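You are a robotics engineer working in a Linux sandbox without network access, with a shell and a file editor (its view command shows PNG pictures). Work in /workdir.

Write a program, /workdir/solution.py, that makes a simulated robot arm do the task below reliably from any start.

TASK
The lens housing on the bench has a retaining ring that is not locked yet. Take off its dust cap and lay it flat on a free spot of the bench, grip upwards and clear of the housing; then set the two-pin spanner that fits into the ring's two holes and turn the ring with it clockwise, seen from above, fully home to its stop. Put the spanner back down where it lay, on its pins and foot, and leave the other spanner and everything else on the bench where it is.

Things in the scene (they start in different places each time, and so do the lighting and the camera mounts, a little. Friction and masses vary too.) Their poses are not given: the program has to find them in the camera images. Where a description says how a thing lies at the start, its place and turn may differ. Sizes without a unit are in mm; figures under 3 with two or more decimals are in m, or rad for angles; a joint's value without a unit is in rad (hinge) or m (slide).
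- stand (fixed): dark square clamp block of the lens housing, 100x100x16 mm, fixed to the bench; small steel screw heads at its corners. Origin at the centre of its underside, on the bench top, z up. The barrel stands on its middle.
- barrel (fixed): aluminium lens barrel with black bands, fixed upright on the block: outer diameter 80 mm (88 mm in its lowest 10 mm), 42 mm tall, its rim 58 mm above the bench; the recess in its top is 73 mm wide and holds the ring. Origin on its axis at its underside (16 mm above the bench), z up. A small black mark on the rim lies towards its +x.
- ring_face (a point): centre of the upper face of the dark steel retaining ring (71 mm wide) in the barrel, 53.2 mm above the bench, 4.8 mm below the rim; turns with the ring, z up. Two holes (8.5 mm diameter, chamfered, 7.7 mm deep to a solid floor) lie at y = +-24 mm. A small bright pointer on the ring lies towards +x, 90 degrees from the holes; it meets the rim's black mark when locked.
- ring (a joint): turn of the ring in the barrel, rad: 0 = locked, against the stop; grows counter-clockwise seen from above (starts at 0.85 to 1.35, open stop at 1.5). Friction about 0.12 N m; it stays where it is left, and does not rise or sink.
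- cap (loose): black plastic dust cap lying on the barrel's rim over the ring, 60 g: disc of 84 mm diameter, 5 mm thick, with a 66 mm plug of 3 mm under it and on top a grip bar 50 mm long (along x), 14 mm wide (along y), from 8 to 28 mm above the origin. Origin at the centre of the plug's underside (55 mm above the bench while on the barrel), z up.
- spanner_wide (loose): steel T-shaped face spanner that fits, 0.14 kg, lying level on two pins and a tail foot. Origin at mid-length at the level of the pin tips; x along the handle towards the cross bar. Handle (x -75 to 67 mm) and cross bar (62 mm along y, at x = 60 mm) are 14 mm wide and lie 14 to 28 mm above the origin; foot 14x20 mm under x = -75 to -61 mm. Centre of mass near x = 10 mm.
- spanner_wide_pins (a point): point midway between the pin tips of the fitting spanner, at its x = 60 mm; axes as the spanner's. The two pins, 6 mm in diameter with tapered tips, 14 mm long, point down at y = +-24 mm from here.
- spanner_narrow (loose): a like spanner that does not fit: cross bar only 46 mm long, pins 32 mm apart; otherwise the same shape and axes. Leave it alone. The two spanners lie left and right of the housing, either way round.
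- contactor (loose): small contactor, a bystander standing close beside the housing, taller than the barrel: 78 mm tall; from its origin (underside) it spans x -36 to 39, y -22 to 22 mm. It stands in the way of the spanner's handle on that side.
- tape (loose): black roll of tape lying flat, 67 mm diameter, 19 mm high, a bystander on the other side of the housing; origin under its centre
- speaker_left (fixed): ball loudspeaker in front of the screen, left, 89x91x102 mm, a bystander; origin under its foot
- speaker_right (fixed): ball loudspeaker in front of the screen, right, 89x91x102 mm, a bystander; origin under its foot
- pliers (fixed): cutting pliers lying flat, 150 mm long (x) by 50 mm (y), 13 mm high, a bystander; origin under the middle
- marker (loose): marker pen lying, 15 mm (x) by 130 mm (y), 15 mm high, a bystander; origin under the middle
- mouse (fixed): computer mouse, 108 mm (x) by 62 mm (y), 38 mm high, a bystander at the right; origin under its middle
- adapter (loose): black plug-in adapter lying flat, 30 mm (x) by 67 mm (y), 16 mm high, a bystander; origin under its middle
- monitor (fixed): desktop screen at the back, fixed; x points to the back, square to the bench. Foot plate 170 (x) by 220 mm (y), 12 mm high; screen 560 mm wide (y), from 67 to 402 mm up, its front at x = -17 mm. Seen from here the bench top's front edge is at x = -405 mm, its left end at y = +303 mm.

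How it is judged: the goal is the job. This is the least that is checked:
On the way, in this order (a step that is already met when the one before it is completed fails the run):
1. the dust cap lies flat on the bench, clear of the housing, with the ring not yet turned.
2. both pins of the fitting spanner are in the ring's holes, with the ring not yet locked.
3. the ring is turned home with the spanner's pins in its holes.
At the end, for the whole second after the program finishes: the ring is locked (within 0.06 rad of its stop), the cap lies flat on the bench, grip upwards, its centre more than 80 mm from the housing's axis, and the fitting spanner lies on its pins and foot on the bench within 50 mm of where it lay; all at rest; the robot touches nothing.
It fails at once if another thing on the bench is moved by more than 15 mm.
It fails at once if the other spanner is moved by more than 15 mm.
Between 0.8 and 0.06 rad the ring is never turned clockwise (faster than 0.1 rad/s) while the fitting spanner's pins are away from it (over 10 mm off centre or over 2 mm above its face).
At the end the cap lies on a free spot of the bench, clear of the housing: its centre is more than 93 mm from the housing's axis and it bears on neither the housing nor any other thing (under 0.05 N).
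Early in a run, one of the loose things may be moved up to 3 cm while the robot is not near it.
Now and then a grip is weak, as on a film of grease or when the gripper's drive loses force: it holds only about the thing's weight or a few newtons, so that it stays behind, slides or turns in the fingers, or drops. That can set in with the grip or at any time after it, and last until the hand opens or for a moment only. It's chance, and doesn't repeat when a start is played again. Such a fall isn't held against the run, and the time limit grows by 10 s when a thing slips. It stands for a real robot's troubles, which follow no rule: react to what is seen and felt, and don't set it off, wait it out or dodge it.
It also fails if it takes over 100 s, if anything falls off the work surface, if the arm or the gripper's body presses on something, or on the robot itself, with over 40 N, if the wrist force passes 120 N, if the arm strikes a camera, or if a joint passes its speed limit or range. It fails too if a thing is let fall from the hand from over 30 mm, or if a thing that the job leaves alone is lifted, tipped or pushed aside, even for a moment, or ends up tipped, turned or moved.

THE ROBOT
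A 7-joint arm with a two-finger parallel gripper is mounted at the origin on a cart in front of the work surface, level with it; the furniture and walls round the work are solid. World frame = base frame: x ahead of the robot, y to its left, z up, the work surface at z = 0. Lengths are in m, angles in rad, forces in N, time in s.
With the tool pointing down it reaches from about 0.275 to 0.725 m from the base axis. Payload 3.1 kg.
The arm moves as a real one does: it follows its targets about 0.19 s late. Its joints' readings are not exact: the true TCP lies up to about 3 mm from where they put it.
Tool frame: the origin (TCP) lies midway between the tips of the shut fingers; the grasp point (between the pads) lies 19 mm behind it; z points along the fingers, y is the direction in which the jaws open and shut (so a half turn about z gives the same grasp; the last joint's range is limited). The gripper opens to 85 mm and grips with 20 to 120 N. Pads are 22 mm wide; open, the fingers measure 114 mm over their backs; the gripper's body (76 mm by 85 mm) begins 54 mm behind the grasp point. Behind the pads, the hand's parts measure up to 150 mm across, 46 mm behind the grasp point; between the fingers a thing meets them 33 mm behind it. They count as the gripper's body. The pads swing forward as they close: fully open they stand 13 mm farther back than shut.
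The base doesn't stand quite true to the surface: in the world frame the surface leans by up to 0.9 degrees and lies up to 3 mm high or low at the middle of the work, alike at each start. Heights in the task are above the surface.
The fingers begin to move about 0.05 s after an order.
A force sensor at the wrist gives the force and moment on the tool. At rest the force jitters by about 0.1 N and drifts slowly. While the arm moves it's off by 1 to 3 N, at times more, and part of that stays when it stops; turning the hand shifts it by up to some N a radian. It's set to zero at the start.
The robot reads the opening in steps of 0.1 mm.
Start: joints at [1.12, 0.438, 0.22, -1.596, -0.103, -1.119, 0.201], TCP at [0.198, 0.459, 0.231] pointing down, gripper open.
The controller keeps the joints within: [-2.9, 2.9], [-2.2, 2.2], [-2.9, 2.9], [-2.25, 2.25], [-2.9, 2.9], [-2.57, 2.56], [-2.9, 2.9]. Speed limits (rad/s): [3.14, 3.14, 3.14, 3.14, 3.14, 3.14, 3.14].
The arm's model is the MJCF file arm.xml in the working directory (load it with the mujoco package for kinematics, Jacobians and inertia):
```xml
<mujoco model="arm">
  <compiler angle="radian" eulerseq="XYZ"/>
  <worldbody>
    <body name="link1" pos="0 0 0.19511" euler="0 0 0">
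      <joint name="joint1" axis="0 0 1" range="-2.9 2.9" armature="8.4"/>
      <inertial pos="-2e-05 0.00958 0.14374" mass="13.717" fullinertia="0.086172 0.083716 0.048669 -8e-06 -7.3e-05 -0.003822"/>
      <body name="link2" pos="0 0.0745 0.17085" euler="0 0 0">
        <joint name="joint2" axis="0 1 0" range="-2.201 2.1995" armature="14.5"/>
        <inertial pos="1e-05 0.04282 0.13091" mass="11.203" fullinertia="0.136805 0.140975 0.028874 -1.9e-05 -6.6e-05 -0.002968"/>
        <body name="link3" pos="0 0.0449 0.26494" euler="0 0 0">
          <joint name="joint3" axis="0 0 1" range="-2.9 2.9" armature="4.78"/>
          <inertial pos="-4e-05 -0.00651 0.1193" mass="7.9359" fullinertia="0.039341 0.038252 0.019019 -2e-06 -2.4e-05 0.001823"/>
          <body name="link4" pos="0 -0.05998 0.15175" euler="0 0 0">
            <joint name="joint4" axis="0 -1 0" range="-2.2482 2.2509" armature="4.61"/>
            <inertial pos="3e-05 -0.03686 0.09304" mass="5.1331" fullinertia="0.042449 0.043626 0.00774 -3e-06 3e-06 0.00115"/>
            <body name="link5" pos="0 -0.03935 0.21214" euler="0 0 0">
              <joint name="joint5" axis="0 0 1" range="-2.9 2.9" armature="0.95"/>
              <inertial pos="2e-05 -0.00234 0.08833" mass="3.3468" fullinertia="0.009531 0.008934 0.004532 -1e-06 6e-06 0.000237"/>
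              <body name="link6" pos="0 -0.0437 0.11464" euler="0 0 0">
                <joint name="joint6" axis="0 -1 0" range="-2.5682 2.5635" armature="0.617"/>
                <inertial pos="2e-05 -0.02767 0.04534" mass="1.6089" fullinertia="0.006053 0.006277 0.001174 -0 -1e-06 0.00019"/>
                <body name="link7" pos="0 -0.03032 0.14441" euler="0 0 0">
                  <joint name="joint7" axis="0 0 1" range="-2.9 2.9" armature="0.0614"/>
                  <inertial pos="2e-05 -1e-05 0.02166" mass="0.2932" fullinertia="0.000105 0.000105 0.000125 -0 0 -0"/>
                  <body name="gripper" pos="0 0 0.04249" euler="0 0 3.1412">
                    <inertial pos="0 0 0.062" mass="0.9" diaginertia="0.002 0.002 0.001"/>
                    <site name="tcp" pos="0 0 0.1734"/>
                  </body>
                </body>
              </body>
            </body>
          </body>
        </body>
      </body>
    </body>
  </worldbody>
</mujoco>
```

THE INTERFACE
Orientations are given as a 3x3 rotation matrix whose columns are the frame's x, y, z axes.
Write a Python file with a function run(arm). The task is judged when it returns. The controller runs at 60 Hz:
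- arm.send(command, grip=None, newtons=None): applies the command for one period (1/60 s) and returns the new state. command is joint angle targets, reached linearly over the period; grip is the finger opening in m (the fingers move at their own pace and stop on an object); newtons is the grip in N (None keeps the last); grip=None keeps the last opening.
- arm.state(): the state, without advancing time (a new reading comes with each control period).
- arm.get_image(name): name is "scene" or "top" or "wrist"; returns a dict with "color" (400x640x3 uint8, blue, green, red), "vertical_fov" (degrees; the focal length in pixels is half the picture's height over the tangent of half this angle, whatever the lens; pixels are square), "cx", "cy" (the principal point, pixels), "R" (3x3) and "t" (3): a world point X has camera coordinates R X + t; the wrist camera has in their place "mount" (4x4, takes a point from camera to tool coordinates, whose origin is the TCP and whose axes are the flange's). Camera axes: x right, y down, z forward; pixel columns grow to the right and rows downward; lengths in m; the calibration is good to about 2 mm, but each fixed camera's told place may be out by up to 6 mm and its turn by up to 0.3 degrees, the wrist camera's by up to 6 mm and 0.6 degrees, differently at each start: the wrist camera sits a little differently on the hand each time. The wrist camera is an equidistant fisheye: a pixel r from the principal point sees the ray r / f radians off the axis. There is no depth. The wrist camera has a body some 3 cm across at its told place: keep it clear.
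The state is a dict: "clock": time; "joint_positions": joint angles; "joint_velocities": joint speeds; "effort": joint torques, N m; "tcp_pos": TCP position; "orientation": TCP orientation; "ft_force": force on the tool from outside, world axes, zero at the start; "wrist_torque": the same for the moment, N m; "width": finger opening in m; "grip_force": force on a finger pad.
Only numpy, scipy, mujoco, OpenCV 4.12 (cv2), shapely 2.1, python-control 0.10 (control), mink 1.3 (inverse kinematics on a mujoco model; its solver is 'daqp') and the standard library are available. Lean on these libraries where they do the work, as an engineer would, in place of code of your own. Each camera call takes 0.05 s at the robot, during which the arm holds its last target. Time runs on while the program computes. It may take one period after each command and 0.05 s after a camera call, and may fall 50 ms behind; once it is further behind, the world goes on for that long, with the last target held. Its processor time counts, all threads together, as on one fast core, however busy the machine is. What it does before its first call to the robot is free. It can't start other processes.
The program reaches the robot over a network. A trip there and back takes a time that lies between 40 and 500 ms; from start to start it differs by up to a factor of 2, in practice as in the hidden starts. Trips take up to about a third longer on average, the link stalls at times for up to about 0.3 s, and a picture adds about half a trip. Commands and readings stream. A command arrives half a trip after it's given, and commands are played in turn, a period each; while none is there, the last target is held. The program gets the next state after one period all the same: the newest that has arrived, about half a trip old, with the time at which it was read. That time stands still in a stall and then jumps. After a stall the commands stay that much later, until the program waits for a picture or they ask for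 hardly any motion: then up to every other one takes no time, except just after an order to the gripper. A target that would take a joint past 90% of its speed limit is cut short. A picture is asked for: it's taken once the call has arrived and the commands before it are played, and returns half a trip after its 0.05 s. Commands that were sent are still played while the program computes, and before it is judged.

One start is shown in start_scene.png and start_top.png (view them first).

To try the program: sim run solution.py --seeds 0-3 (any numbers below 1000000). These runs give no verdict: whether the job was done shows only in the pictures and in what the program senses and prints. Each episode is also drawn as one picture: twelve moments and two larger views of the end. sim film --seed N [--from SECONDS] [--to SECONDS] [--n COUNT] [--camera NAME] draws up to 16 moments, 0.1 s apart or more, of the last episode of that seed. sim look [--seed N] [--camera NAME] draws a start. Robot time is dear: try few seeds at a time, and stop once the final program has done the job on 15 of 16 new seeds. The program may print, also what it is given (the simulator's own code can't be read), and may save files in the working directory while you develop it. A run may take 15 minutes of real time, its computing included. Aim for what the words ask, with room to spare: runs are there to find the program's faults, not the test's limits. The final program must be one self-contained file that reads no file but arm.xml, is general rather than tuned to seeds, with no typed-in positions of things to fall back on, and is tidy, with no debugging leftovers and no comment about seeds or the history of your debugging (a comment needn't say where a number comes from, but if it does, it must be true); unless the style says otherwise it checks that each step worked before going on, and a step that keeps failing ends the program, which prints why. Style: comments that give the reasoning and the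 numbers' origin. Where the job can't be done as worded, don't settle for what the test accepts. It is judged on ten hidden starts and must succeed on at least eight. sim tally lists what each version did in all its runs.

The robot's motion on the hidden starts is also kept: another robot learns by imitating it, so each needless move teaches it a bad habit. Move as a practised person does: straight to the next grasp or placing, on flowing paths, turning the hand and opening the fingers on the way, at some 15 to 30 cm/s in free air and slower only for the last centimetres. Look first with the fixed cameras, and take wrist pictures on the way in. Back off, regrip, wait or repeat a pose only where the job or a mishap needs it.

View /workdir/start_scene.png

View /workdir/start_top.png

```bash
cd /workdir; ls -la; sim --help; sim run --help; sim look --help; sim film --help; nproc; python -V
```

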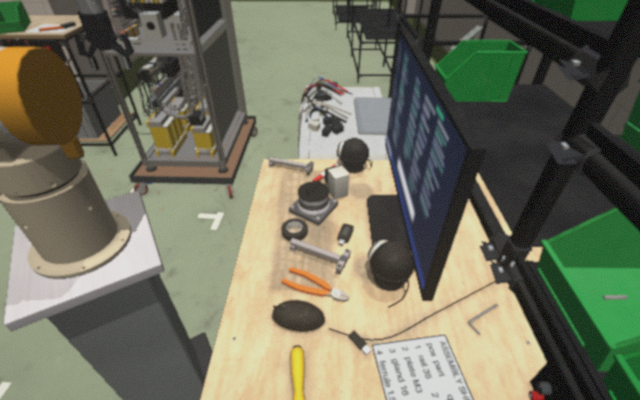

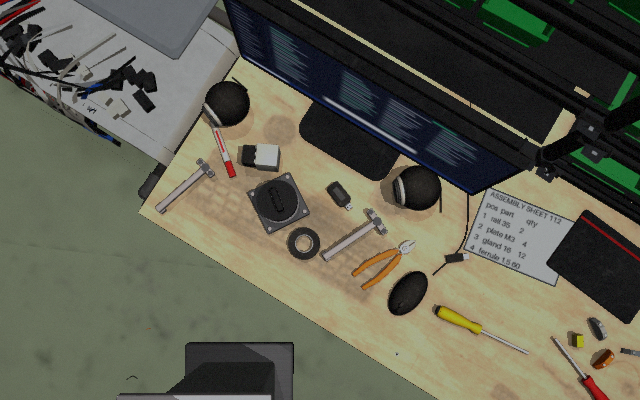

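```text
total 880
drwxr-xr-x  3 agent agent   4096 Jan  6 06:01 .
drwxr-xr-x 23 root  root    4096 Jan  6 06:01 ..
-rw-r--r--  1 agent agent   2438 Jan  1  1970 arm.xml
drwxr-xr-x  2 agent agent   4096 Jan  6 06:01 pics
-rw-r--r--  1 agent agent 434077 Jan  1  1970 start_scene.png
-rw-r--r--  1 agent agent 447247 Jan  1  1970 start_top.png
usage: sim [-h] {run,look,film,tally} ...

positional arguments:
  {run,look,film,tally}

options:
  -h, --help            show this help message and exit
usage: sim run [-h] [--seeds SEEDS] [--film] program

positional arguments:
  program

options:
  -h, --help     show this help message and exit
  --seeds SEEDS
  --film
usage: sim look [-h] [--seed SEED] [--camera CAMERA]

options:
  -h, --help       show this help message and exit
  --seed SEED
  --camera CAMERA
usage: sim film [-h] [--seed SEED] [--from START] [--to STOP] [--n N]
                [--camera CAMERA]

options:
  -h, --help       show this help message and exit
  --seed SEED
  --from START
  --to STOP
  --n N
  --camera CAMERA
4
Python 3.13.15
```

```bash
cd /workdir; mkdir -p d; cat > cap0.py <<'E'
import pickle, numpy as np, time, os
def run(arm):
    s=arm.state(); out={'s':s}
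    for n in ('top','scene','wrist'):
        out[n]=arm.get_image(n); print(n, arm.state()['clock'], {k:(np.round(v,4).tolist()) for k,v in out[n].items() if k!='color'})
    out['top2']=arm.get_image('top')
    print(s)
    k=len([f for f in os.listdir('d') if f.startswith('s0_')])
    pickle.dump(out,open(f'd/s0_{k}.pkl','wb'))
E
sim run cap0.py --seeds 0; sim look --seed 1 --camera top; ls pics d; sim tally
```

```text
seed 0: ran (2.53 s)
  peaks (forces smoothed over 0.04 s; joint_speed as a share of its limit): {'wrist_N': 0.23, 'joint_speed': 0.0}
  printed:
    top 0.2167 {'vertical_fov': 33.9675, 'cx': 320.5319, 'cy': 194.4764, 'R': [[0.0027, -1.0, 0.0076], [-0.9939, -0.0035, -0.1101], [0.1101, -0.0073, -0.9939]], 't': [-0.23, 0.5728, 1.3135]}
    scene 0.55 {'vertical_fov': 59.7277, 'cx': 323.9805, 'cy': 197.9157, 'R': [[0.8377, -0.5456, -0.0251], [-0.3679, -0.5297, -0.7642], [0.4036, 0.6494, -0.6445]], 't': [-0.5941, 0.1117, 0.8245]}
    wrist 0.8583 {'vertical_fov': 65.7065, 'cx': 326.5733, 'cy': 197.7242, 'mount': [[0.0004, -0.9567, -0.291, 0.0747], [1.0, 0.0007, -0.0007, 0.014], [0.0008, -0.291, 0.9567, -0.1424], [0.0, 0.0, 0.0, 1.0]]}
    {'clock': 0.0, 'joint_positions': array([ 1.12041364,  0.43796979,  0.22059159, -1.59583375, -0.10168711,
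           -1.11941309,  0.20131397]), 'joint_velocities': array([-0.00410764, -0.00115542, -0.00340676,  0.00080697, -0.00021286,
            0.00175167,  0.00013017]), 'effort': array([-5.29300690e-01, -8.76844917e+01, -3.20851378e+00,  3.04247905e+01,
           -1.85099280e+00,  6.13331392e-03,  1.99698919e-02]), 'tcp_pos': array([0.19699335, 0.45942179, 0.23109881]), 'orientation': array([[ 3.95351408e-01,  9.18528769e-01, -1.47155816e-03],
           [ 9.18529830e-01, -3.95351659e-01,  1.28547925e-04],
           [-4.63707992e-04, -1.40249167e-03, -9.99998909e-01]]), 'ft_force': array([0., 0., 0.]), 'wrist_torque': array([-0.00220638, -0.00142717, -0.00331875]), 'grip_force': 0.0, 'width': 0.085428}
1 run
picture: /workdir/pics/look_1.png
d:
s0_0.pkl

pics:
look_1.png
version 1, cap0.py: 1 runs, on seeds 0; peak wrist force 0 N, highest fall 0 mm, largest shift of a thing to be left alone 0 mm
The program as it stands hasn't run.
```

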